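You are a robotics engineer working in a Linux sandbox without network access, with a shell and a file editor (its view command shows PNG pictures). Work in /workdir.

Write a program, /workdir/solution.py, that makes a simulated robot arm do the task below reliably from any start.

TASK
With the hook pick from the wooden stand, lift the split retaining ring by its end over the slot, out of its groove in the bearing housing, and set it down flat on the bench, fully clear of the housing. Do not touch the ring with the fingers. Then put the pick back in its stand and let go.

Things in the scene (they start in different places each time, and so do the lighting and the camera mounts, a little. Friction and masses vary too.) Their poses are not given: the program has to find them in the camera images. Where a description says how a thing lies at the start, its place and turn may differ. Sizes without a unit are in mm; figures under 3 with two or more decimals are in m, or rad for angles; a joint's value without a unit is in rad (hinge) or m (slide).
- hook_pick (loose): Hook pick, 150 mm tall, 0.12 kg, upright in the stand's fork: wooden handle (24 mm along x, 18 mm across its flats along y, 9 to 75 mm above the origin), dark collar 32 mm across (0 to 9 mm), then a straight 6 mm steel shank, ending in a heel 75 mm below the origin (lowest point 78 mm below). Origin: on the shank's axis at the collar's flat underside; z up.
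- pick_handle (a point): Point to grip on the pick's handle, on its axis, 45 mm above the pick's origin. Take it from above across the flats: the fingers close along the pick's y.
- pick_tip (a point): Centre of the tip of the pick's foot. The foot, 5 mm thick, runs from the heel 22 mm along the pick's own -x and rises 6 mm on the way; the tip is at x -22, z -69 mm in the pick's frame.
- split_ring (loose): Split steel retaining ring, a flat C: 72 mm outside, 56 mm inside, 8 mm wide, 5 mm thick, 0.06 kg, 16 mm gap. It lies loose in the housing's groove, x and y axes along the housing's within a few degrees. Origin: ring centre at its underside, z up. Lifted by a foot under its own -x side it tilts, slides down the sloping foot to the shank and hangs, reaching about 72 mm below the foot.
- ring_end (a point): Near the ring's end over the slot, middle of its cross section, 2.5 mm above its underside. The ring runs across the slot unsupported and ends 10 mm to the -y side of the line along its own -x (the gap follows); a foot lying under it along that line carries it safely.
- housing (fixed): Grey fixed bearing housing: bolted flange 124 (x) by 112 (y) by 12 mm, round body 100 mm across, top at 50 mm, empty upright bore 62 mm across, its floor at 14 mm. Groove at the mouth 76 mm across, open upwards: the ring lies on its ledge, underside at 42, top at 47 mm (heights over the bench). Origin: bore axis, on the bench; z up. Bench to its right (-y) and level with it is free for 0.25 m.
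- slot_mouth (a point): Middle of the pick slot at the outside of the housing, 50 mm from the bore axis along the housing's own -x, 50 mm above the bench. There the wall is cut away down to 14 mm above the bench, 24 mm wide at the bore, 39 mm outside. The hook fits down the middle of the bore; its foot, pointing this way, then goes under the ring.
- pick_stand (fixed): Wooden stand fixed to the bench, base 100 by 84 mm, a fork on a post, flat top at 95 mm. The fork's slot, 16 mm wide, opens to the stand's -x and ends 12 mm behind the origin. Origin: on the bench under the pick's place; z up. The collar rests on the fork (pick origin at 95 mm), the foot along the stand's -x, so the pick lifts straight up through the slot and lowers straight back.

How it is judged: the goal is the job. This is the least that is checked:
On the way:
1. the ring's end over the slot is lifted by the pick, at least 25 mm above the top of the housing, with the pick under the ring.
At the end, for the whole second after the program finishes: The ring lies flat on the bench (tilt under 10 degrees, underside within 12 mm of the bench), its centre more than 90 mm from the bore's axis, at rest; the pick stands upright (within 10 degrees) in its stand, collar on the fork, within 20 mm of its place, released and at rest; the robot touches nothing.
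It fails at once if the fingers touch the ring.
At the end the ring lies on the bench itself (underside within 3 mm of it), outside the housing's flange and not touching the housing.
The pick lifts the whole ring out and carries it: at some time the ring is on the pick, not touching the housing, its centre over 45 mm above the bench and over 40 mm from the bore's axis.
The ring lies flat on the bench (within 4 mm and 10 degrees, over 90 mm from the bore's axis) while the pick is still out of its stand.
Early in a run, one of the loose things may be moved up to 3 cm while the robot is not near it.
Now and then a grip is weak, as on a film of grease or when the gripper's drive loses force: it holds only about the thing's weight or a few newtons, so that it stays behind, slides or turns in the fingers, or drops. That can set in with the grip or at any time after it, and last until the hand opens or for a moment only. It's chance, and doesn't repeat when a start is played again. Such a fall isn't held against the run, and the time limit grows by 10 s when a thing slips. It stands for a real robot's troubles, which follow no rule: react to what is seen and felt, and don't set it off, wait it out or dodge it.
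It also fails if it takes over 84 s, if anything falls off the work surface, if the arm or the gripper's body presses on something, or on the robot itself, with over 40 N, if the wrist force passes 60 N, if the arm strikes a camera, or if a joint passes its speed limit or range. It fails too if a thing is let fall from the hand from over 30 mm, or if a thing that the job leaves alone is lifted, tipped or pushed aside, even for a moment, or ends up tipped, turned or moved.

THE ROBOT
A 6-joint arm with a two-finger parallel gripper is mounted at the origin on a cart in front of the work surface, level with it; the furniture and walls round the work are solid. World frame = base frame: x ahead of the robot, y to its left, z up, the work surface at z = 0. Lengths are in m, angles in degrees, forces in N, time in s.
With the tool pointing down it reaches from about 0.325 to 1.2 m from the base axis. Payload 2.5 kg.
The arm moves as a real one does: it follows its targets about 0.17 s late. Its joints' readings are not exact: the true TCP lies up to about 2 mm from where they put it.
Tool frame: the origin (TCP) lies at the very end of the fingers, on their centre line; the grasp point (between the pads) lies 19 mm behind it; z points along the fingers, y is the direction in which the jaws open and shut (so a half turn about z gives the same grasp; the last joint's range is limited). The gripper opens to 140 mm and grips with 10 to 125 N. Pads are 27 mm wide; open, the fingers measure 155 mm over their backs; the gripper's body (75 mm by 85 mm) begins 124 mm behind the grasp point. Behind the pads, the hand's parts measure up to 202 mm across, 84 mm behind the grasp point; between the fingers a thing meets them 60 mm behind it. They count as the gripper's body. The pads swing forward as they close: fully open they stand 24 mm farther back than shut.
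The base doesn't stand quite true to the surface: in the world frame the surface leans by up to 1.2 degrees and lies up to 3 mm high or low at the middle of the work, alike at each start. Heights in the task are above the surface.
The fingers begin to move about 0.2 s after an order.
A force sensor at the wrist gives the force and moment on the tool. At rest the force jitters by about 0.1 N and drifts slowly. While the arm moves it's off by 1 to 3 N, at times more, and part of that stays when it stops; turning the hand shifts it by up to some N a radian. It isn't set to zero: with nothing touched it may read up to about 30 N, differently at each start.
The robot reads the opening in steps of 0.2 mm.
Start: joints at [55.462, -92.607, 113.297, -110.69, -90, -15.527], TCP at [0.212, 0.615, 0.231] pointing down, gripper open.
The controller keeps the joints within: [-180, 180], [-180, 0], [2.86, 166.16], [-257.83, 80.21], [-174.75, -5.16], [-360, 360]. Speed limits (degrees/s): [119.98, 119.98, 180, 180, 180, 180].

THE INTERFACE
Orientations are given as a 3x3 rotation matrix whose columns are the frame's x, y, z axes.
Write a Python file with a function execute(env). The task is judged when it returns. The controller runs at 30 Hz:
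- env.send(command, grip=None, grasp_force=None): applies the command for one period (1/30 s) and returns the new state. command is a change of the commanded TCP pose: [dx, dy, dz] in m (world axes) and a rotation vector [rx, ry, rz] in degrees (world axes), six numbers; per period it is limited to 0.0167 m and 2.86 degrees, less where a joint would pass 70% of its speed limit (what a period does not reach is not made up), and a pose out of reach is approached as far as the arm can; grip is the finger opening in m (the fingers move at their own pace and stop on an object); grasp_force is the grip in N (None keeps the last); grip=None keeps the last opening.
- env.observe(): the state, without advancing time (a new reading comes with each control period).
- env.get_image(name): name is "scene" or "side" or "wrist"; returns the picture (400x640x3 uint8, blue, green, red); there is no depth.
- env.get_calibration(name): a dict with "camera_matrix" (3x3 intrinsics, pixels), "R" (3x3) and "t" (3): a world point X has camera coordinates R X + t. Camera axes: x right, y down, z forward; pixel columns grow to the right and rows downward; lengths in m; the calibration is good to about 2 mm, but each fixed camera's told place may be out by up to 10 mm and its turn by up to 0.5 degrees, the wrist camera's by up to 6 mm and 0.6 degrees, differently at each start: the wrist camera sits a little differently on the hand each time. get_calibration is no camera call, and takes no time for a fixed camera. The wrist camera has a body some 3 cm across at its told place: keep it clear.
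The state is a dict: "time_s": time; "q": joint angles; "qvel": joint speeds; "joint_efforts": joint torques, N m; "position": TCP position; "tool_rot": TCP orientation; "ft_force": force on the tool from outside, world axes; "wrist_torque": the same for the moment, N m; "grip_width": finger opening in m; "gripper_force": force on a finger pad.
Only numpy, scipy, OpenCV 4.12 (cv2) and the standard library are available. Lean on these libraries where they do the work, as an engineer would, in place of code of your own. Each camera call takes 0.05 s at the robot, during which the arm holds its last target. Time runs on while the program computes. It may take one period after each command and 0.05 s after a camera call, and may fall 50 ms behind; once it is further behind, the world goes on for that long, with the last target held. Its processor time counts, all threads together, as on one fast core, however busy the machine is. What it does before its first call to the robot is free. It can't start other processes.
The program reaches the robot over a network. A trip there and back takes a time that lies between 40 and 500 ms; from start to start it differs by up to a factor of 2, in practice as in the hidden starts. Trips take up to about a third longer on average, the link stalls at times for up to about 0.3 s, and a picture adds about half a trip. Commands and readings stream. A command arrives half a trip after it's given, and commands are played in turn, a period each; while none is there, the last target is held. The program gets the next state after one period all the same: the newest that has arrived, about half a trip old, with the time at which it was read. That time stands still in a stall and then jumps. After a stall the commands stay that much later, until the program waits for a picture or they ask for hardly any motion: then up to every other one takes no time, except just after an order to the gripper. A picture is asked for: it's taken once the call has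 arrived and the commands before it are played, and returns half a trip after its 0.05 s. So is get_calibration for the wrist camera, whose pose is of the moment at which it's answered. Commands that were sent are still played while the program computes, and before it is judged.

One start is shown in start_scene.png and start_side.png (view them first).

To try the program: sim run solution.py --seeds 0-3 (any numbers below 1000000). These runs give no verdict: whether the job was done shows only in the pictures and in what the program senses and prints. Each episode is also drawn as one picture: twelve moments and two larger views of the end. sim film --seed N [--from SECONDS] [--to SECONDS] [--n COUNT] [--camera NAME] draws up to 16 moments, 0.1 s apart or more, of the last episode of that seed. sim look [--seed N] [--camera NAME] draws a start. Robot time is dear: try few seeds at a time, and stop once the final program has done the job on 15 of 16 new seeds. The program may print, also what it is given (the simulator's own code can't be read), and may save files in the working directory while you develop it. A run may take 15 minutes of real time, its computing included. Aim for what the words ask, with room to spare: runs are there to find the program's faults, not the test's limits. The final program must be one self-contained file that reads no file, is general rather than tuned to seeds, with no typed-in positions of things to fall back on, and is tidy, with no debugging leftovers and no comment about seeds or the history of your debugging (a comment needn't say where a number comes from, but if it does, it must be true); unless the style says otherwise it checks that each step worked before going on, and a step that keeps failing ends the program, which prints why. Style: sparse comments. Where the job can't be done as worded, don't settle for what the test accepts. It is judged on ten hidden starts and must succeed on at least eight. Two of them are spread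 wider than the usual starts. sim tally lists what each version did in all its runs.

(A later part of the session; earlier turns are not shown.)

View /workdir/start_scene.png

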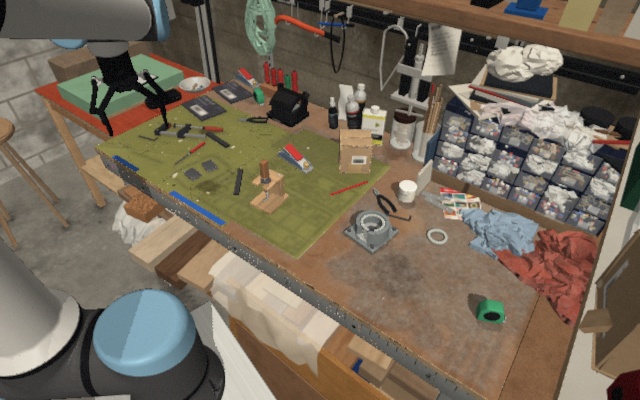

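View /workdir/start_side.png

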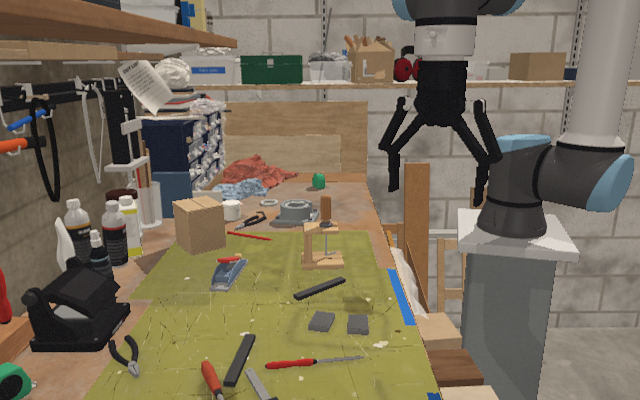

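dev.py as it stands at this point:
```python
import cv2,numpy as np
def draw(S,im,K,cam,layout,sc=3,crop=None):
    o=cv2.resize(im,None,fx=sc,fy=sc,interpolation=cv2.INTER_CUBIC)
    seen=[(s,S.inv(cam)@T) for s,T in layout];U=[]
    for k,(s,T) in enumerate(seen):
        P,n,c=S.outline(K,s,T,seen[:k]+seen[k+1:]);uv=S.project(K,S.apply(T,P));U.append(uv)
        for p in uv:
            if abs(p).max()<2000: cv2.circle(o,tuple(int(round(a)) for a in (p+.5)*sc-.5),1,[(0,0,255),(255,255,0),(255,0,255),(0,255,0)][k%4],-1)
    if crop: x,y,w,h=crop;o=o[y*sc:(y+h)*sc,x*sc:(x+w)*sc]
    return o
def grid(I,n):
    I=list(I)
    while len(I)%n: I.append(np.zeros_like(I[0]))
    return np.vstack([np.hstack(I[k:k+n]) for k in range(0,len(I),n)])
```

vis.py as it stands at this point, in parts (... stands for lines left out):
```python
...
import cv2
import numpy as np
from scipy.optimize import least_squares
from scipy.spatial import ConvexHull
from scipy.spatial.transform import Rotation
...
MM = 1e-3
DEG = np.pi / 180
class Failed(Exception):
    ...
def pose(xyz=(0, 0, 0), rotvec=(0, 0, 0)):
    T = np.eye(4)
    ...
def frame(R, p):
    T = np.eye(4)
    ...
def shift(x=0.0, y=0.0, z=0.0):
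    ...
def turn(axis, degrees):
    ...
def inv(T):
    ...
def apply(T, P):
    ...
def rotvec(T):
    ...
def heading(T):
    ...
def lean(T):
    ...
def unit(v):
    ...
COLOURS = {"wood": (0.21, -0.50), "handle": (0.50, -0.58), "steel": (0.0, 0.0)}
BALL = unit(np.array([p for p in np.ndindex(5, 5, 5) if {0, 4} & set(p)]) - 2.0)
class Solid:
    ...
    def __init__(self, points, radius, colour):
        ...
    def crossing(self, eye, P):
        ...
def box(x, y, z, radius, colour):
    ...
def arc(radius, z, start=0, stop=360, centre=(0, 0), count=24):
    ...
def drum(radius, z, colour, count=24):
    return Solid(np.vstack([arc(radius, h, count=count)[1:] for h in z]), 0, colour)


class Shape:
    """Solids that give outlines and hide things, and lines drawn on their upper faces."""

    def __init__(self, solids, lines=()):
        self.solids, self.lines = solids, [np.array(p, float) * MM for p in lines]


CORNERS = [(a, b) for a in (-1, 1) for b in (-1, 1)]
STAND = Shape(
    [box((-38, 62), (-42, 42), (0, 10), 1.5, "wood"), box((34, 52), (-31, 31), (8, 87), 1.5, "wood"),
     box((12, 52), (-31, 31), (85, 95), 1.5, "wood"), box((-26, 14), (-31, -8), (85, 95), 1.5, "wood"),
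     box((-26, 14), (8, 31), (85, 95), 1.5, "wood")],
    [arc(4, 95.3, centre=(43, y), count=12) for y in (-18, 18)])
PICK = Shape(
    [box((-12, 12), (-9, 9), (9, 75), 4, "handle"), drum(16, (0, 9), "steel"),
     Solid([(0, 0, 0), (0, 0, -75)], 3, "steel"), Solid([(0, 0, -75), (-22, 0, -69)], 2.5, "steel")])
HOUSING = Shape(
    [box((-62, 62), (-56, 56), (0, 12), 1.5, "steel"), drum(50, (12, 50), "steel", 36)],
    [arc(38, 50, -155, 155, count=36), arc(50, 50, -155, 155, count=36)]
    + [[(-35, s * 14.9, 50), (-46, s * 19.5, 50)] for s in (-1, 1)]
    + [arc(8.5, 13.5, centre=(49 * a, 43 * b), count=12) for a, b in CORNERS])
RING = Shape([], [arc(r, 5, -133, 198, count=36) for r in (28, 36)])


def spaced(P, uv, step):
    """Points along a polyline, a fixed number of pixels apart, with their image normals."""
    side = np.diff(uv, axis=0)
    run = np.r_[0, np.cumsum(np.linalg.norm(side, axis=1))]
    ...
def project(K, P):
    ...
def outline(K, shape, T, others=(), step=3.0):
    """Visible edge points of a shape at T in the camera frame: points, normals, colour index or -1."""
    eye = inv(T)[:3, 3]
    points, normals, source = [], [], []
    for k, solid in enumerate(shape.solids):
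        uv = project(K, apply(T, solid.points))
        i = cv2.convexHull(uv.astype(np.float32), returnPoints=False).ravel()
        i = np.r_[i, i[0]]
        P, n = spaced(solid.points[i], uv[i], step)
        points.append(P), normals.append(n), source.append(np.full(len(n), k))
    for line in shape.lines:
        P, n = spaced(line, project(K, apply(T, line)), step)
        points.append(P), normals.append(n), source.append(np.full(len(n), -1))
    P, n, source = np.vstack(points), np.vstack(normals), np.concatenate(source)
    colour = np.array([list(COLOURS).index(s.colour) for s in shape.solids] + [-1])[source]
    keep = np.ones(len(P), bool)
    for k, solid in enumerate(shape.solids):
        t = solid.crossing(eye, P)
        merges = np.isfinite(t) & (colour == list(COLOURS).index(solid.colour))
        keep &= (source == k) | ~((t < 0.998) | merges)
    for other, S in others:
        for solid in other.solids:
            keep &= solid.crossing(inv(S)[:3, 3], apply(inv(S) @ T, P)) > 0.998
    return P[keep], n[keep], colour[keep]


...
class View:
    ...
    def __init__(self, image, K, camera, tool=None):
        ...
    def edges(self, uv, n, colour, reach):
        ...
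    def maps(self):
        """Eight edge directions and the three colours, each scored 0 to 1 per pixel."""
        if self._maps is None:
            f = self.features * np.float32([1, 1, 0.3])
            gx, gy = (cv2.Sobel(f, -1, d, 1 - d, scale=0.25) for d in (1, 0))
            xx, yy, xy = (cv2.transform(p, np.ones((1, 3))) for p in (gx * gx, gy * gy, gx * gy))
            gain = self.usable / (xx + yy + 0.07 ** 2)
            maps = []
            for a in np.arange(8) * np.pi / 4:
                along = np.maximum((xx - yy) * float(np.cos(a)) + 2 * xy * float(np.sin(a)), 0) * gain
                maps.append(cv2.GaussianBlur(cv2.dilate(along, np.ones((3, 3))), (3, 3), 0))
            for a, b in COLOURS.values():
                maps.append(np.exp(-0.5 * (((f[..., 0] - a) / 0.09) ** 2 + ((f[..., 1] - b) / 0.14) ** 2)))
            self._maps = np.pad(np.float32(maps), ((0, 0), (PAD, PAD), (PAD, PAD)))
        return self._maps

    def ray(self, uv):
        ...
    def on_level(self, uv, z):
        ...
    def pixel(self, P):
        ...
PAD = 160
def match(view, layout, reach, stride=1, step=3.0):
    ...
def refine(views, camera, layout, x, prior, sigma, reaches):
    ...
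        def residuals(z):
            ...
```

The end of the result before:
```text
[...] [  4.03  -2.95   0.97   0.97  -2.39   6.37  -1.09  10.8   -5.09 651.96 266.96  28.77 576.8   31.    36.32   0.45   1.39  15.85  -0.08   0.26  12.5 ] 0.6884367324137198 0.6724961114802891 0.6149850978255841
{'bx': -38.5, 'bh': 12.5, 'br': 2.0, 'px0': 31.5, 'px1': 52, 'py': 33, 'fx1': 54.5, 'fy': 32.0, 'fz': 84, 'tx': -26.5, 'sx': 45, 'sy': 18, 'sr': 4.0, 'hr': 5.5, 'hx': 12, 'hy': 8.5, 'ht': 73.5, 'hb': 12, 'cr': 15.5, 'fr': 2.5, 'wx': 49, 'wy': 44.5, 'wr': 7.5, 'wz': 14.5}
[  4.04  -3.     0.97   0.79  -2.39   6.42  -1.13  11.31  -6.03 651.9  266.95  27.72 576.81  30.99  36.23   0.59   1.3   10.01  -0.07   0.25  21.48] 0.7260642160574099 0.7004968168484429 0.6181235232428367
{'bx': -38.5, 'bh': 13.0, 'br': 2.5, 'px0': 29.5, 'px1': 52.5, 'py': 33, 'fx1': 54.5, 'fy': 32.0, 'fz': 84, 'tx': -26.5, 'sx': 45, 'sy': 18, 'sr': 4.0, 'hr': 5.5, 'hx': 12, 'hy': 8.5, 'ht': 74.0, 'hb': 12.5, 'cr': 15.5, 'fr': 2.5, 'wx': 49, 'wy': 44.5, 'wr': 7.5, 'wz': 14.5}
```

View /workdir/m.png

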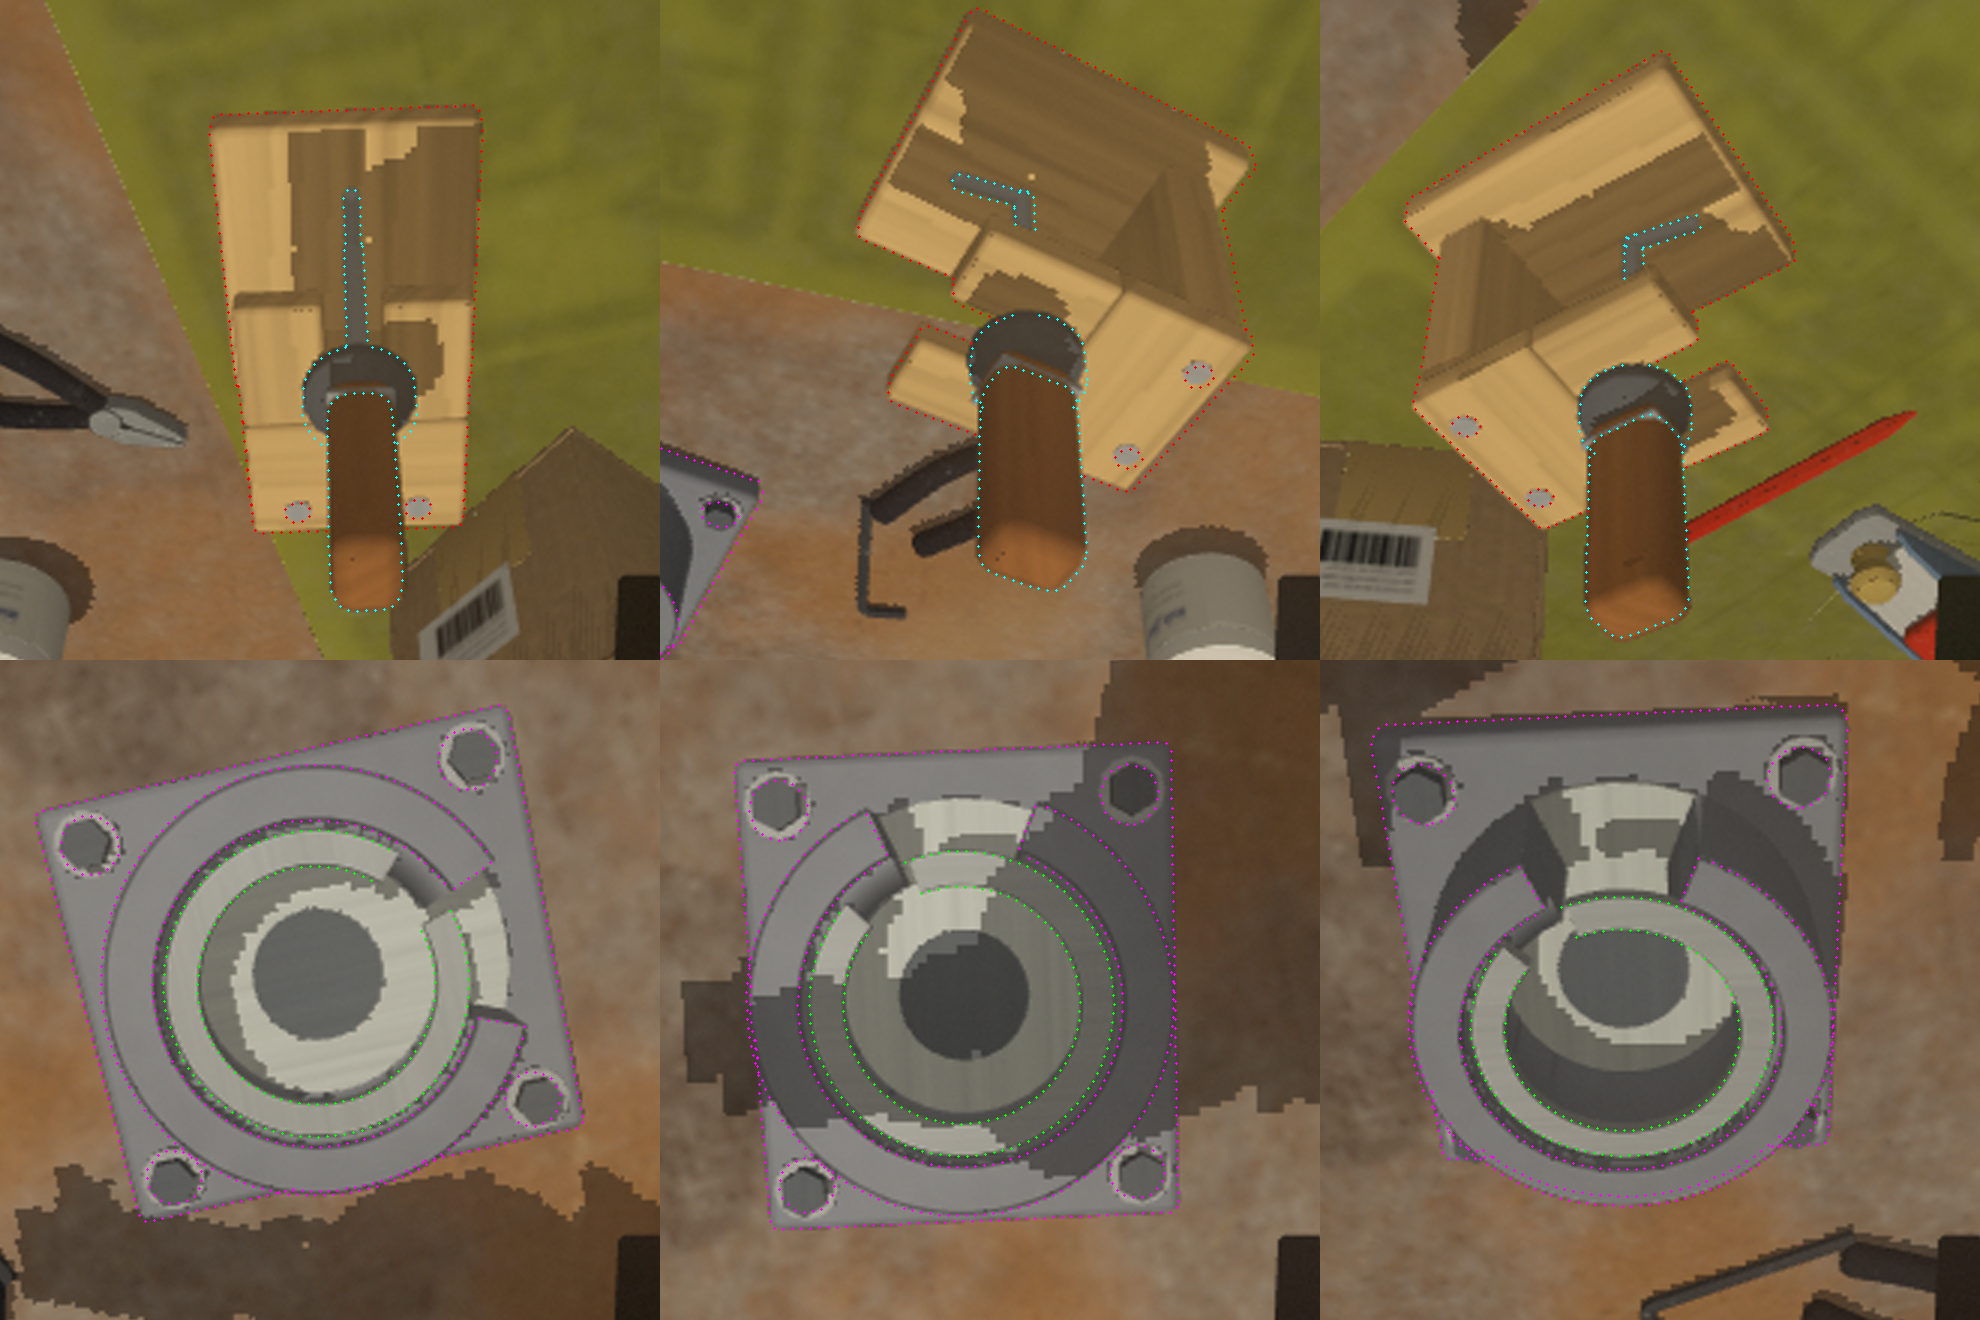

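```bash
cd /workdir; python3 - <<'E'
s=open('vis.py').read()
a=s.index("STAND = Shape(");b=s.index("RING = Shape")
s=s[:a]+'''STAND = Shape(
    [box((-38, 62), (-42, 42), (0, 12), 2, "wood"), box((32, 53), (-32, 32), (8, 87), 2, "wood"),
     box((12, 54.5), (-32, 32), (84, 95), 2, "wood"), box((-26, 16), (-32, -8), (84, 95), 2, "wood"),
     box((-26, 16), (8, 32), (84, 95), 2, "wood")],
    [arc(4, 95.3, centre=(45, y), count=12) for y in (-18, 18)])
PICK = Shape(
    [box((-12, 12), (-8.8, 8.8), (11, 74.5), 5, "handle"), drum(15.8, (0, 9), "steel"),
     Solid([(0, 0, 0), (0, 0, -75)], 3, "steel"), Solid([(0, 0, -75), (-22, 0, -69)], 2.5, "steel")])
HOUSING = Shape(
    [box((-62, 62), (-56, 56), (0, 12), 2.5, "steel"), drum(50, (12, 50), "steel", 36)],
    [arc(38, 50, -155, 155, count=36), arc(50, 50, -155, 155, count=36)]
    + [[(-35, s * 14.9, 50), (-46, s * 19.5, 50)] for s in (-1, 1)]
    + [arc(7.5, 14.5, centre=(49 * a, 44 * b), count=12) for a, b in CORNERS], hollow=True)
'''+s[b:]
s=s.replace('''solids, lines=()):
''','''solids, lines=(), hollow=False):
        self.hiders = [] if hollow else solids
''').replace("for solid in other.solids:","for solid in other.hiders:")
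s+='''

def stand_layout(T):
    return [(STAND, T), (PICK, T @ shift(z=95))]


def housing_layout(T):
    return [(HOUSING, T), (RING, T @ shift(z=42))]


def best_turn(view, layout, T, turns, reach, step=3.0):
    """The best match of layout(T) over some turns about its upright axis: score and pose."""
    found = []
    for degrees in turns:
        turned = T @ turn("z", degrees)
        score, moved = match(view, layout(turned), reach, step=step)
        found.append((score, pose(moved) @ turned))
    return max(found, key=lambda f: f[0])


def search_bench(view, layout):
    """Likely poses of a thing within the arm's reach, best first."""
    rough = []
    for x in np.arange(0.3, 1.0, 0.12):
        for y in np.arange(-0.6, 0.8, 0.12):
            u, v = view.pixel(np.array([x, y, 0]))
            if 0.35 < np.hypot(x, y) < 0.95 and 0 < u < 640 and 0 < v < 400:
                reach = int(0.09 * view.K[0, 0] / np.linalg.norm([x, y, 0] - view.camera[:3, 3]))
                rough.append(best_turn(view, layout, pose([x, y, 0]), (-25, 25), reach))
    places = []
    for _, T in sorted(rough, key=lambda f: -f[0]):
        if len(places) < 3 and all(np.linalg.norm(T[:3, 3] - p) > 0.06 for p in places):
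            places.append(T[:3, 3])
    found = [best_turn(view, layout, pose(p), range(-96, 97, 12), 10, 2.0) for p in places]
    return sorted(found, key=lambda f: -f[0])
'''
open('vis.py','w').write(s)
E
for s in $(seq 19 40); do sim look --seed $s --camera scene >/dev/null; done
cat > t5.py <<'E'
import pickle,time,vis as S
from vis import *
from dev import *
V,log=pickle.load(open('d/p1.pkl','rb'));c=V[0]['c'];I=[]
for i in [*range(1,7),*range(9,21),*range(22,44)]:
    im=cv2.imread(f'pics/look_{i}.png');t=time.time();v=View(im,c['camera_matrix'],inv(frame(c['R'],c['t'])))
    a=search_bench(v,stand_layout);b=search_bench(v,housing_layout)
    print(i,round(time.time()-t,2),[[round(s,2) for s,_ in f] for f in (a,b)],[(f[0][1][:2,3].round(2),round(heading(f[0][1]))) for f in (a,b)])
    I.append(draw(S,im,v.K,v.camera,stand_layout(a[0][1])+housing_layout(b[0][1]),2,(200,130,220,190)))
cv2.imwrite('m.png',grid(I[:20],5));cv2.imwrite('m2.png',grid(I[20:],5))
E
OMP_NUM_THREADS=1 python3 t5.py
```

View /workdir/m.png

```text
1 0.74 [[0.68, 0.45, 0.42], [0.77, 0.58, 0.52]] [(array([0.65, 0.27]), 0), (array([0.58, 0.03]), 0)]
2 0.73 [[0.63, 0.42, 0.38], [0.79, 0.63, 0.56]] [(array([0.42, 0.44]), -12), (array([0.61, 0.1 ]), -24)]
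3 0.65 [[0.64, 0.43, 0.42], [0.77, 0.59, 0.58]] [(array([0.47, 0.31]), 0), (array([ 0.49, -0.04]), 12)]
4 0.63 [[0.61, 0.4, 0.37], [0.76, 0.63, 0.56]] [(array([0.48, 0.44]), 0), (array([0.69, 0.13]), 24)]
5 0.68 [[0.61, 0.44, 0.44], [0.74, 0.72, 0.58]] [(array([0.46, 0.25]), -12), (array([ 0.64, -0.06]), -24)]
6 0.64 [[0.59, 0.42, 0.39], [0.79, 0.62, 0.56]] [(array([0.46, 0.25]), 12), (array([ 0.59, -0.08]), 0)]
9 0.67 [[0.62, 0.39, 0.39], [0.76, 0.57, 0.56]] [(array([0.55, 0.3 ]), -12), (array([ 0.61, -0.02]), -48)]
10 0.69 [[0.62, 0.41, 0.35], [0.69, 0.68, 0.54]] [(array([0.47, 0.27]), -12), (array([1.08, 0.17]), 12)]
11 0.66 [[0.63, 0.42, 0.37], [0.83, 0.65, 0.54]] [(array([0.52, 0.42]), -12), (array([0.71, 0.13]), 36)]
12 0.62 [[0.64, 0.37, 0.35], [0.71, 0.57, 0.51]] [(array([0.58, 0.28]), 0), (array([0.57, 0.05]), -24)]
13 0.68 [[0.62, 0.46, 0.44], [0.81, 0.63, 0.55]] [(array([0.51, 0.45]), 0), (array([0.55, 0.08]), 24)]
14 0.67 [[0.61, 0.42, 0.38], [0.82, 0.64, 0.57]] [(array([0.61, 0.32]), 0), (array([0.56, 0.05]), 0)]
15 0.67 [[0.66, 0.41, 0.38], [0.81, 0.64, 0.56]] [(array([0.52, 0.31]), 12), (array([0.62, 0.11]), -12)]
16 0.66 [[0.62, 0.38, 0.34], [0.72, 0.67, 0.52]] [(array([0.43, 0.39]), -12), (array([0.57, 0.06]), 0)]
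17 0.63 [[0.64, 0.42, 0.39], [0.8, 0.65, 0.65]] [(array([0.44, 0.3 ]), 12), (array([0.67, 0.03]), -24)]
18 0.66 [[0.66, 0.43, 0.42], [0.8, 0.67, 0.57]] [(array([0.5 , 0.38]), 12), (array([0.51, 0.01]), 0)]
19 0.65 [[0.65, 0.46, 0.4], [0.75, 0.58, 0.53]] [(array([0.53, 0.35]), 0), (array([ 0.63, -0.01]), 12)]
20 0.61 [[0.63, 0.41, 0.4], [0.76, 0.67, 0.56]] [(array([0.55, 0.27]), 12), (array([ 0.66, -0.05]), -36)]
22 0.62 [[0.65, 0.47, 0.44], [0.73, 0.72, 0.59]] [(array([0.64, 0.29]), 0), (array([0.63, 0.08]), -24)]
23 0.64 [[0.66, 0.44, 0.4], [0.74, 0.61, 0.6]] [(array([0.49, 0.34]), 0), (array([0.55, 0.  ]), 12)]
24 0.61 [[0.63, 0.43, 0.43], [0.78, 0.67, 0.62]] [(array([0.54, 0.37]), 12), (array([0.67, 0.08]), 0)]
25 0.65 [[0.6, 0.38, 0.36], [0.75, 0.61, 0.55]] [(array([0.57, 0.33]), -12), (array([0.54, 0.1 ]), 24)]
26 0.61 [[0.63, 0.41, 0.35], [0.76, 0.52, 0.51]] [(array([0.52, 0.26]), -12), (array([0.73, 0.04]), -12)]
27 0.65 [[0.62, 0.44, 0.42], [0.82, 0.64, 0.64]] [(array([0.53, 0.32]), 0), (array([0.6, 0. ]), -24)]
28 0.6 [[0.64, 0.47, 0.43], [0.77, 0.71, 0.65]] [(array([0.42, 0.3 ]), 12), (array([ 0.53, -0.01]), 0)]
29 0.61 [[0.65, 0.42, 0.38], [0.76, 0.67, 0.54]] [(array([0.49, 0.31]), 0), (array([ 0.7 , -0.06]), 12)]
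30 0.63 [[0.66, 0.41, 0.38], [0.81, 0.65, 0.56]] [(array([0.53, 0.33]), -12), (array([0.67, 0.06]), -24)]
31 0.63 [[0.61, 0.39, 0.37], [0.78, 0.61, 0.54]] [(array([0.54, 0.3 ]), 12), (array([0.64, 0.01]), -24)]
32 0.67 [[0.64, 0.44, 0.41], [0.75, 0.61, 0.54]] [(array([0.44, 0.25]), 0), (array([0.56, 0.07]), -24)]
33 0.66 [[0.64, 0.42, 0.41], [0.77, 0.65, 0.62]] [(array([0.6 , 0.31]), 12), (array([ 0.53, -0.02]), -12)]
34 0.64 [[0.65, 0.38, 0.35], [0.7, 0.62, 0.55]] [(array([0.43, 0.44]), 12), (array([ 0.59, -0.02]), 12)]
35 0.65 [[0.62, 0.42, 0.41], [0.77, 0.65, 0.64]] [(array([0.45, 0.42]), 0), (array([0.5 , 0.03]), -12)]
36 0.67 [[0.63, 0.39, 0.38], [0.78, 0.62, 0.54]] [(array([0.46, 0.25]), -12), (array([0.69, 0.04]), -24)]
37 0.66 [[0.6, 0.39, 0.39], [0.74, 0.69, 0.54]] [(array([0.43, 0.42]), 0), (array([0.55, 0.02]), 12)]
38 0.66 [[0.65, 0.57, 0.4], [0.77, 0.57, 0.51]] [(array([0.51, 0.46]), -12), (array([0.66, 0.03]), 0)]
39 0.67 [[0.67, 0.43, 0.42], [0.79, 0.64, 0.54]] [(array([0.52, 0.28]), 0), (array([0.56, 0.06]), -12)]
40 0.63 [[0.55, 0.4, 0.39], [0.68, 0.6, 0.55]] [(array([0.61, 0.34]), 0), (array([0.59, 0.05]), 0)]
41 0.6 [[0.62, 0.43, 0.38], [0.76, 0.68, 0.61]] [(array([0.5 , 0.37]), -12), (array([0.6 , 0.05]), 0)]
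42 0.64 [[0.63, 0.41, 0.36], [0.78, 0.63, 0.55]] [(array([0.58, 0.36]), 12), (array([ 0.58, -0.02]), -12)]
43 0.62 [[0.64, 0.46, 0.41], [0.78, 0.58, 0.57]] [(array([0.53, 0.26]), -12), (array([0.62, 0.03]), -24)]
```

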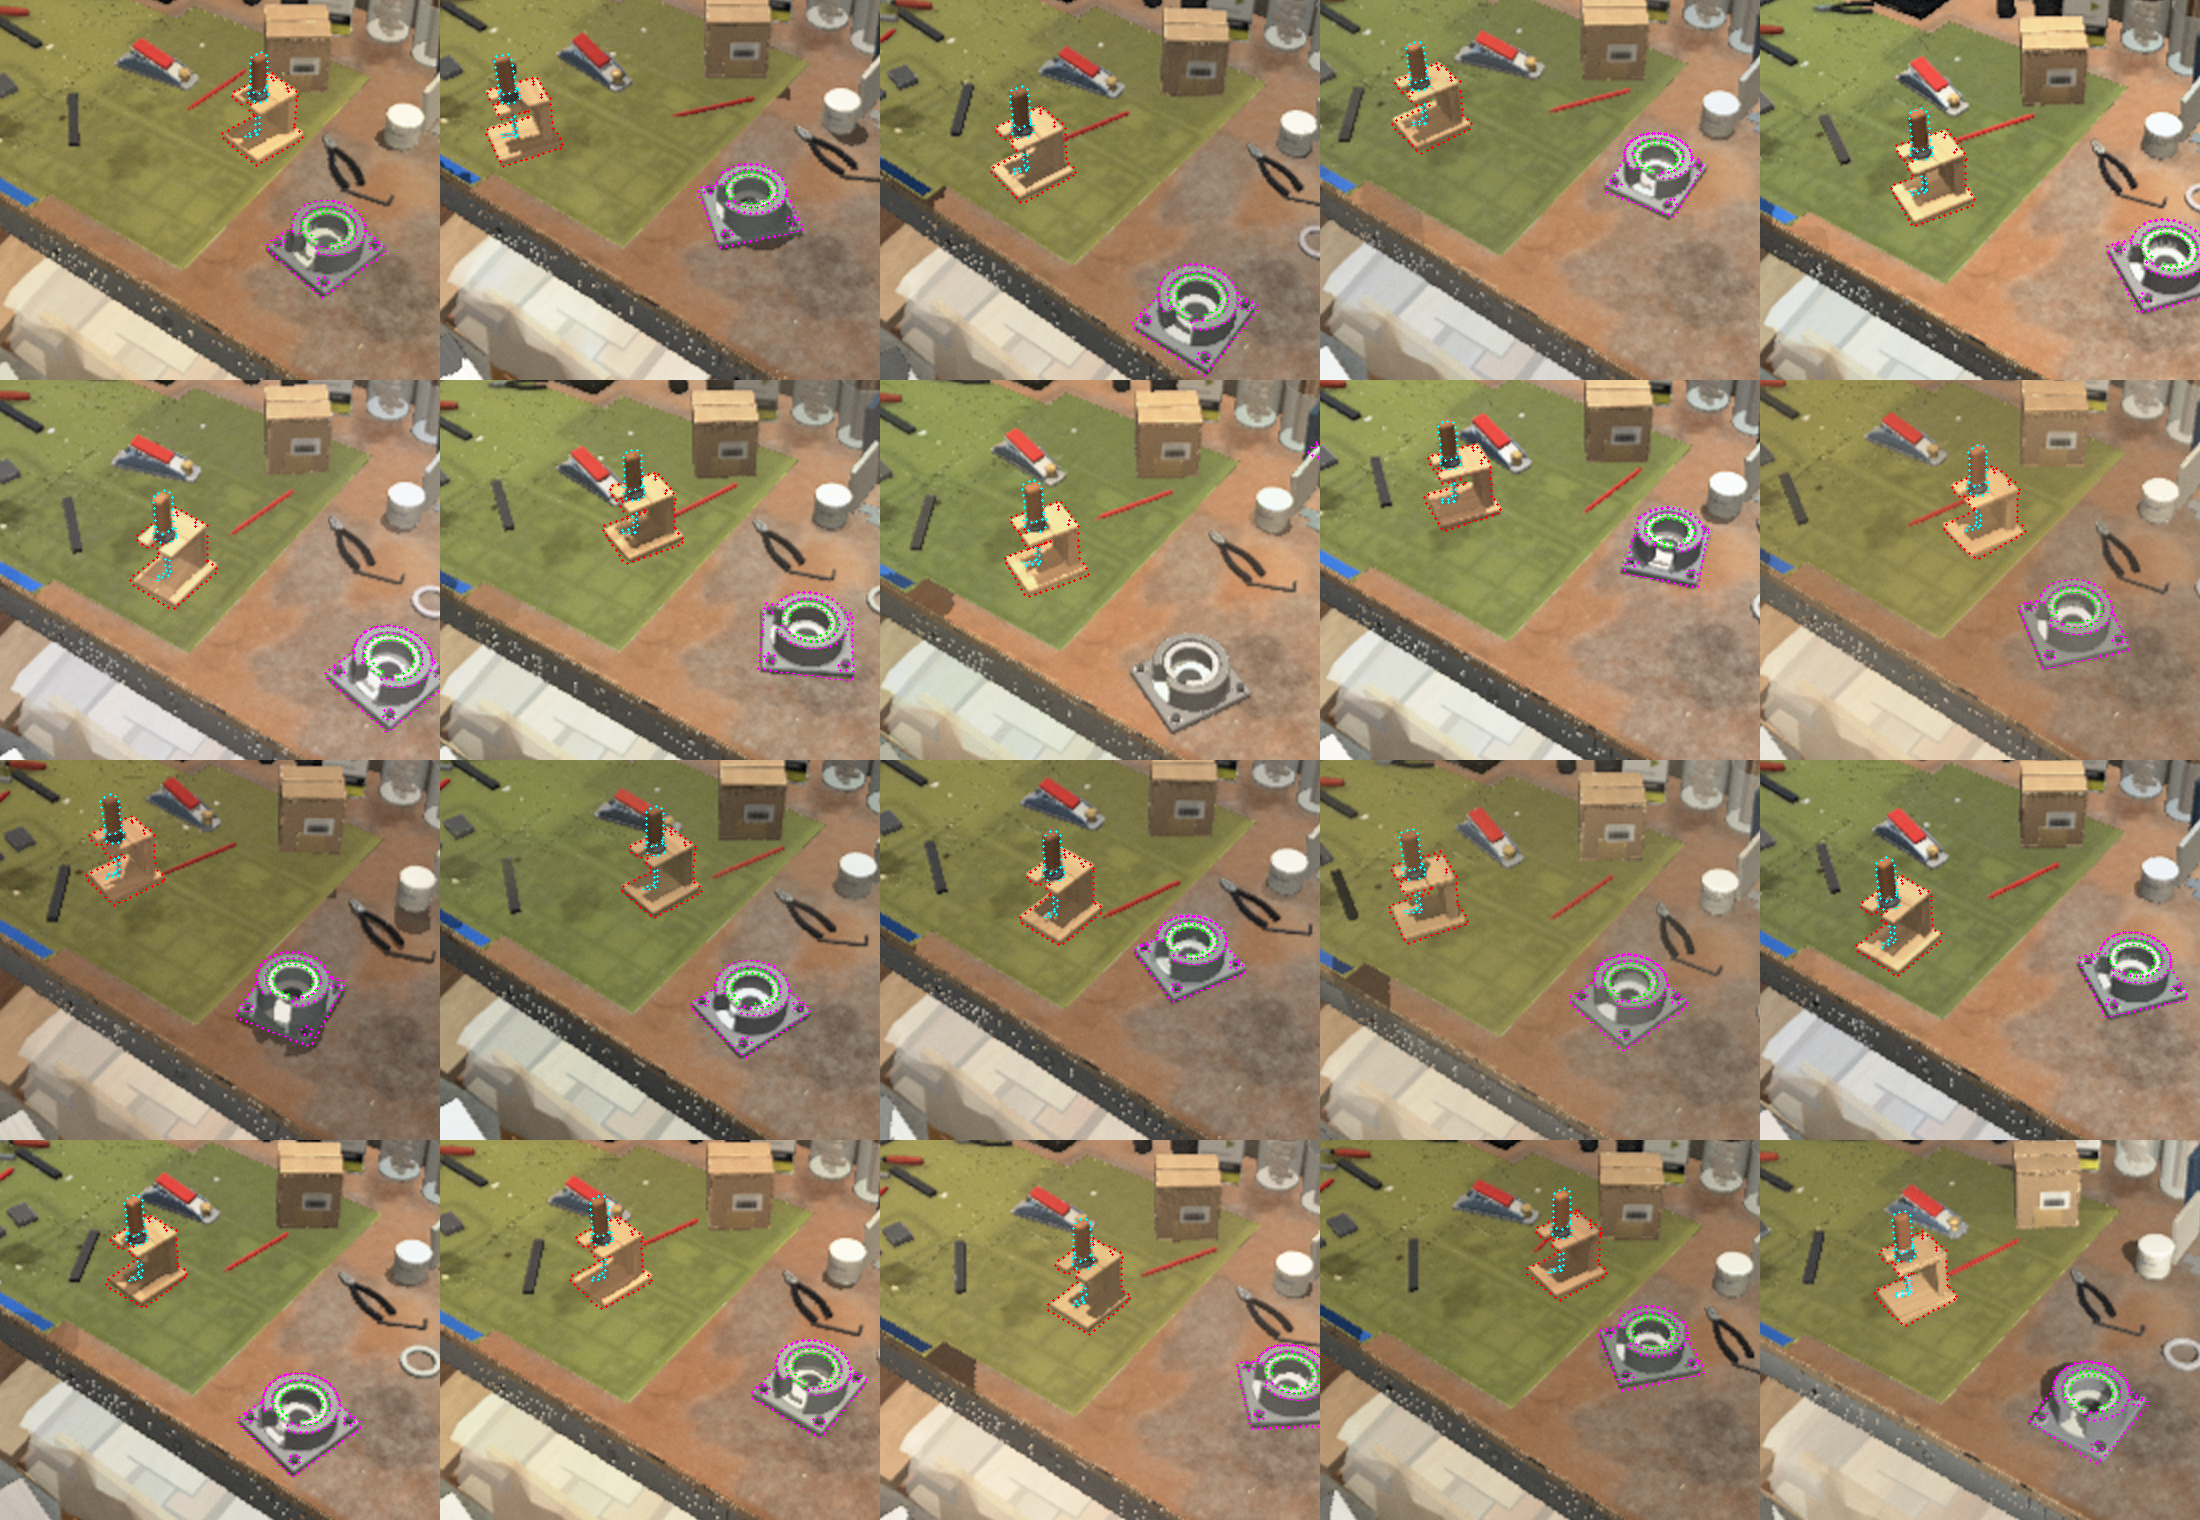

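```bash
cd /workdir; cat > t6.py <<'E'
import pickle,time,vis as S
from vis import *
from dev import *
V,log=pickle.load(open('d/p1.pkl','rb'));c=V[0]['c'];I=[]
for i in [3,4,5,6,9,11,15,17,18,20,22,24,25,26,28,29,35,36]:
    im=cv2.imread(f'pics/look_{i}.png');v=View(im,c['camera_matrix'],inv(frame(c['R'],c['t'])))
    T=search_bench(v,housing_layout)[0][1]
    X,Y=np.meshgrid(np.arange(.2,-.2,-.00125),np.arange(.1,-.3,-.00125),indexing='ij')
    o=cv2.remap(im,v.pixel(np.dstack([X,Y,0*X])+T[:3,3]).astype(np.float32),None,cv2.INTER_CUBIC)
    cv2.line(o,(80,160),(280,160),(0,0,255));cv2.circle(o,(208,160),29,(0,255,0));cv2.putText(o,f'{T[0,3]:.2f} {T[1,3]:.2f} {heading(T):.0f}',(5,20),0,.6,(255,255,255))
    I.append(o)
cv2.imwrite('m.png',grid(I,6))
E
OMP_NUM_THREADS=1 python3 t6.py
```

View /workdir/m.png

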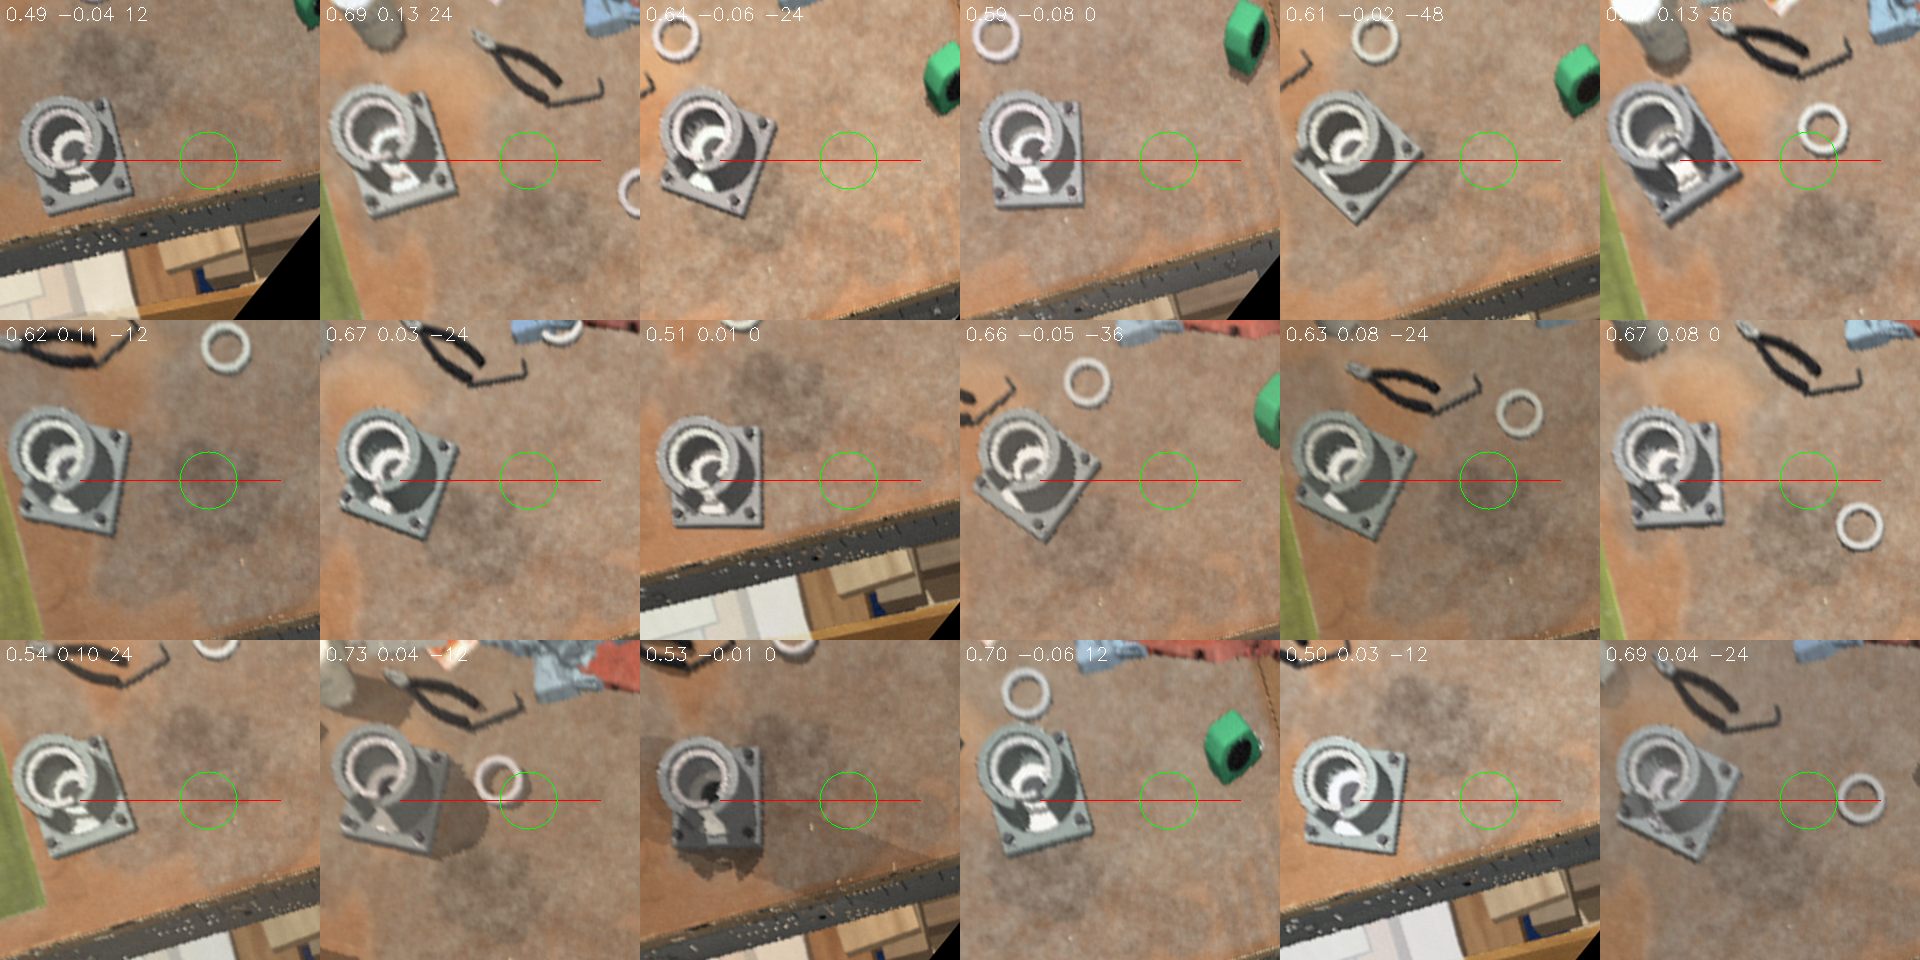

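```bash
cd /workdir; python3 - <<'E'
s=open('vis.py').read()
s=s.replace("            if 0.35 < np.hypot(x, y) < 0.95 and 0 < u < 640 and 0 < v < 400:","            if within_reach([x, y]) and 0 < u < 640 and 0 < v < 400:")
s=s.replace("        if len(places) < 3 and all(np.linalg.norm(T[:3, 3] - p) > 0.06 for p in places):","        if len(places) < 3 and within_reach(T[:3, 3]) and all(np.linalg.norm(T[:3, 3] - p) > 0.06 for p in places):")
s=s.replace('''def stand_layout''','''def shelf_gap(p):
    """How far a point lies in front of the shelf that overhangs the back of the bench."""
    return 0.893 - 0.956 * p[0] - 0.293 * p[1]


def within_reach(p):
    return 0.33 < np.hypot(p[0], p[1]) < 1.0 and shelf_gap(p) > 0.02


def stand_layout''')
s=s.replace("maps.append(cv2.GaussianBlur(cv2.dilate(along, np.ones((3, 3))), (3, 3), 0))","maps.append(cv2.blur(cv2.dilate(along, np.ones((3, 3))), (2, 2), anchor=(0, 0)) - cv2.blur(along, (15, 15)))")
s=s.replace("cv2.blur(cv2.dilate(along, np.ones((3, 3))), (2, 2), anchor=(0, 0))","cv2.GaussianBlur(cv2.dilate(along, np.ones((3, 3))), (3, 3), 0)")
s+='''

def free_strip(view, housing):
    """The barest strip of bench to the housing's right: a frame where it begins, its -x along it."""
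    f = view.features * np.float32([1, 1, 0.35])
    busy = np.sqrt(sum((cv2.Sobel(f, -1, d, 1 - d, scale=0.25) ** 2).sum(2) for d in (0, 1)))
    busy = np.clip(busy / 0.06 - 1, 0, 1).astype(np.float32)
    along, across = np.meshgrid(np.arange(-125, 6, 2.0), np.arange(-70, 71, 2.0))
    patch = np.dstack([along, across, 0 * along]) * MM
    weight = np.clip((72 - abs(across)) / 28, 0, 1) ** 2
    options = []
    for bearing in range(-60, 61, 6):
        for swerve in (-20, 0, 20):
            for distance in (110, 130):
                T = pose(housing[:3, 3]) @ turn("z", 90 + bearing) @ shift(-distance) @ turn("z", swerve)
                uv = view.pixel(apply(T, patch)).astype(np.float32)
                seen = cv2.remap(busy, uv, None, cv2.INTER_LINEAR, borderValue=1)
                clutter = (seen * weight).sum() / weight.sum()
                detour = (bearing / 60) ** 2 + ((bearing + swerve) / 60) ** 2 + (distance - 110) / 80
                options.append((clutter + 0.004 * detour, T))
    return min(options, key=lambda o: o[0])[1]
'''
open('vis.py','w').write(s)
s=open('t6.py').read()
s=s.replace("    cv2.line(o,(80,160),(280,160),(0,0,255));cv2.circle(o,(208,160),29,(0,255,0));","    t=time.time();F=free_strip(v,T);print(time.time()-t);q=apply(F,np.array([[0,-40,0],[0,40,0],[-110,40,0],[-110,-40,0]])*MM)-T[:3,3];cv2.polylines(o,[np.int32(np.c_[.1-q[:,1],.2-q[:,0]]/.00125)],True,(0,255,0));")
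open('t6.py','w').write(s)
E
OMP_NUM_THREADS=1 python3 t5.py | cut -c1-60;OMP_NUM_THREADS=1 python3 t6.py | tail -1
```

View /workdir/m.png

```text
1 0.63 [[0.55, 0.28, 0.24], [0.62, 0.34, 0.32]] [(array([0.6
2 0.61 [[0.51, 0.28, 0.24], [0.63, 0.37, 0.33]] [(array([0.4
3 0.62 [[0.51, 0.27, 0.25], [0.6, 0.34, 0.32]] [(array([0.47
4 0.61 [[0.48, 0.26, 0.24], [0.6, 0.36, 0.32]] [(array([0.48
5 0.6 [[0.48, 0.24, 0.24], [0.56, 0.31, 0.31]] [(array([0.46
6 0.61 [[0.47, 0.24, 0.23], [0.63, 0.34, 0.32]] [(array([0.4
9 0.65 [[0.49, 0.25, 0.23], [0.59, 0.32, 0.28]] [(array([0.5
10 0.66 [[0.5, 0.3, 0.24], [0.52, 0.35, 0.32]] [(array([0.47
11 0.67 [[0.48, 0.26, 0.25], [0.65, 0.38, 0.36]] [(array([0.
12 0.68 [[0.51, 0.29, 0.23], [0.58, 0.4, 0.35]] [(array([0.5
13 0.69 [[0.5, 0.27, 0.24], [0.63, 0.37, 0.34]] [(array([0.5
14 0.68 [[0.48, 0.25, 0.25], [0.65, 0.39, 0.32]] [(array([0.
15 0.71 [[0.53, 0.24, 0.24], [0.63, 0.36, 0.33]] [(array([0.
16 0.7 [[0.5, 0.27, 0.23], [0.58, 0.38, 0.34]] [(array([0.43
17 0.72 [[0.51, 0.25, 0.22], [0.62, 0.39, 0.35]] [(array([0.
18 0.69 [[0.52, 0.25, 0.24], [0.63, 0.4, 0.38]] [(array([0.5
19 0.69 [[0.52, 0.26, 0.25], [0.59, 0.33, 0.31]] [(array([0.
20 0.69 [[0.52, 0.26, 0.22], [0.59, 0.41, 0.35]] [(array([0.
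22 0.72 [[0.52, 0.25, 0.22], [0.57, 0.35, 0.32]] [(array([0.
23 0.71 [[0.53, 0.27, 0.24], [0.6, 0.33, 0.32]] [(array([0.4
24 0.71 [[0.49, 0.27, 0.23], [0.62, 0.35, 0.34]] [(array([0.
25 0.73 [[0.48, 0.25, 0.23], [0.58, 0.33, 0.32]] [(array([0.
26 0.73 [[0.52, 0.27, 0.23], [0.61, 0.36, 0.31]] [(array([0.
27 0.69 [[0.48, 0.24, 0.23], [0.64, 0.34, 0.32]] [(array([0.
28 0.72 [[0.52, 0.25, 0.24], [0.62, 0.38, 0.34]] [(array([0.
29 0.7 [[0.52, 0.27, 0.25], [0.59, 0.36, 0.32]] [(array([0.4
30 0.7 [[0.53, 0.26, 0.24], [0.64, 0.32, 0.31]] [(array([0.5
31 0.72 [[0.49, 0.28, 0.22], [0.62, 0.33, 0.3]] [(array([0.5
32 0.68 [[0.52, 0.27, 0.24], [0.59, 0.33, 0.33]] [(array([0.
33 0.66 [[0.51, 0.25, 0.22], [0.62, 0.38, 0.37]] [(array([0.
34 0.73 [[0.52, 0.45, 0.24], [0.54, 0.34, 0.33]] [(array([0.
35 0.73 [[0.48, 0.26, 0.24], [0.59, 0.35, 0.35]] [(array([0.
36 0.74 [[0.52, 0.23, 0.22], [0.64, 0.36, 0.33]] [(array([0.
37 0.7 [[0.47, 0.23, 0.22], [0.59, 0.35, 0.32]] [(array([0.4
38 0.74 [[0.51, 0.43, 0.26], [0.61, 0.32, 0.3]] [(array([0.5
39 0.71 [[0.53, 0.26, 0.23], [0.62, 0.37, 0.31]] [(array([0.
40 0.72 [[0.44, 0.25, 0.23], [0.55, 0.32, 0.31]] [(array([0.
41 0.73 [[0.48, 0.26, 0.24], [0.59, 0.37, 0.33]] [(array([0.
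42 0.75 [[0.52, 0.24, 0.24], [0.62, 0.37, 0.32]] [(array([0.
43 0.74 [[0.5, 0.28, 0.22], [0.62, 0.32, 0.31]] [(array([0.5
0.04244542121887207
```

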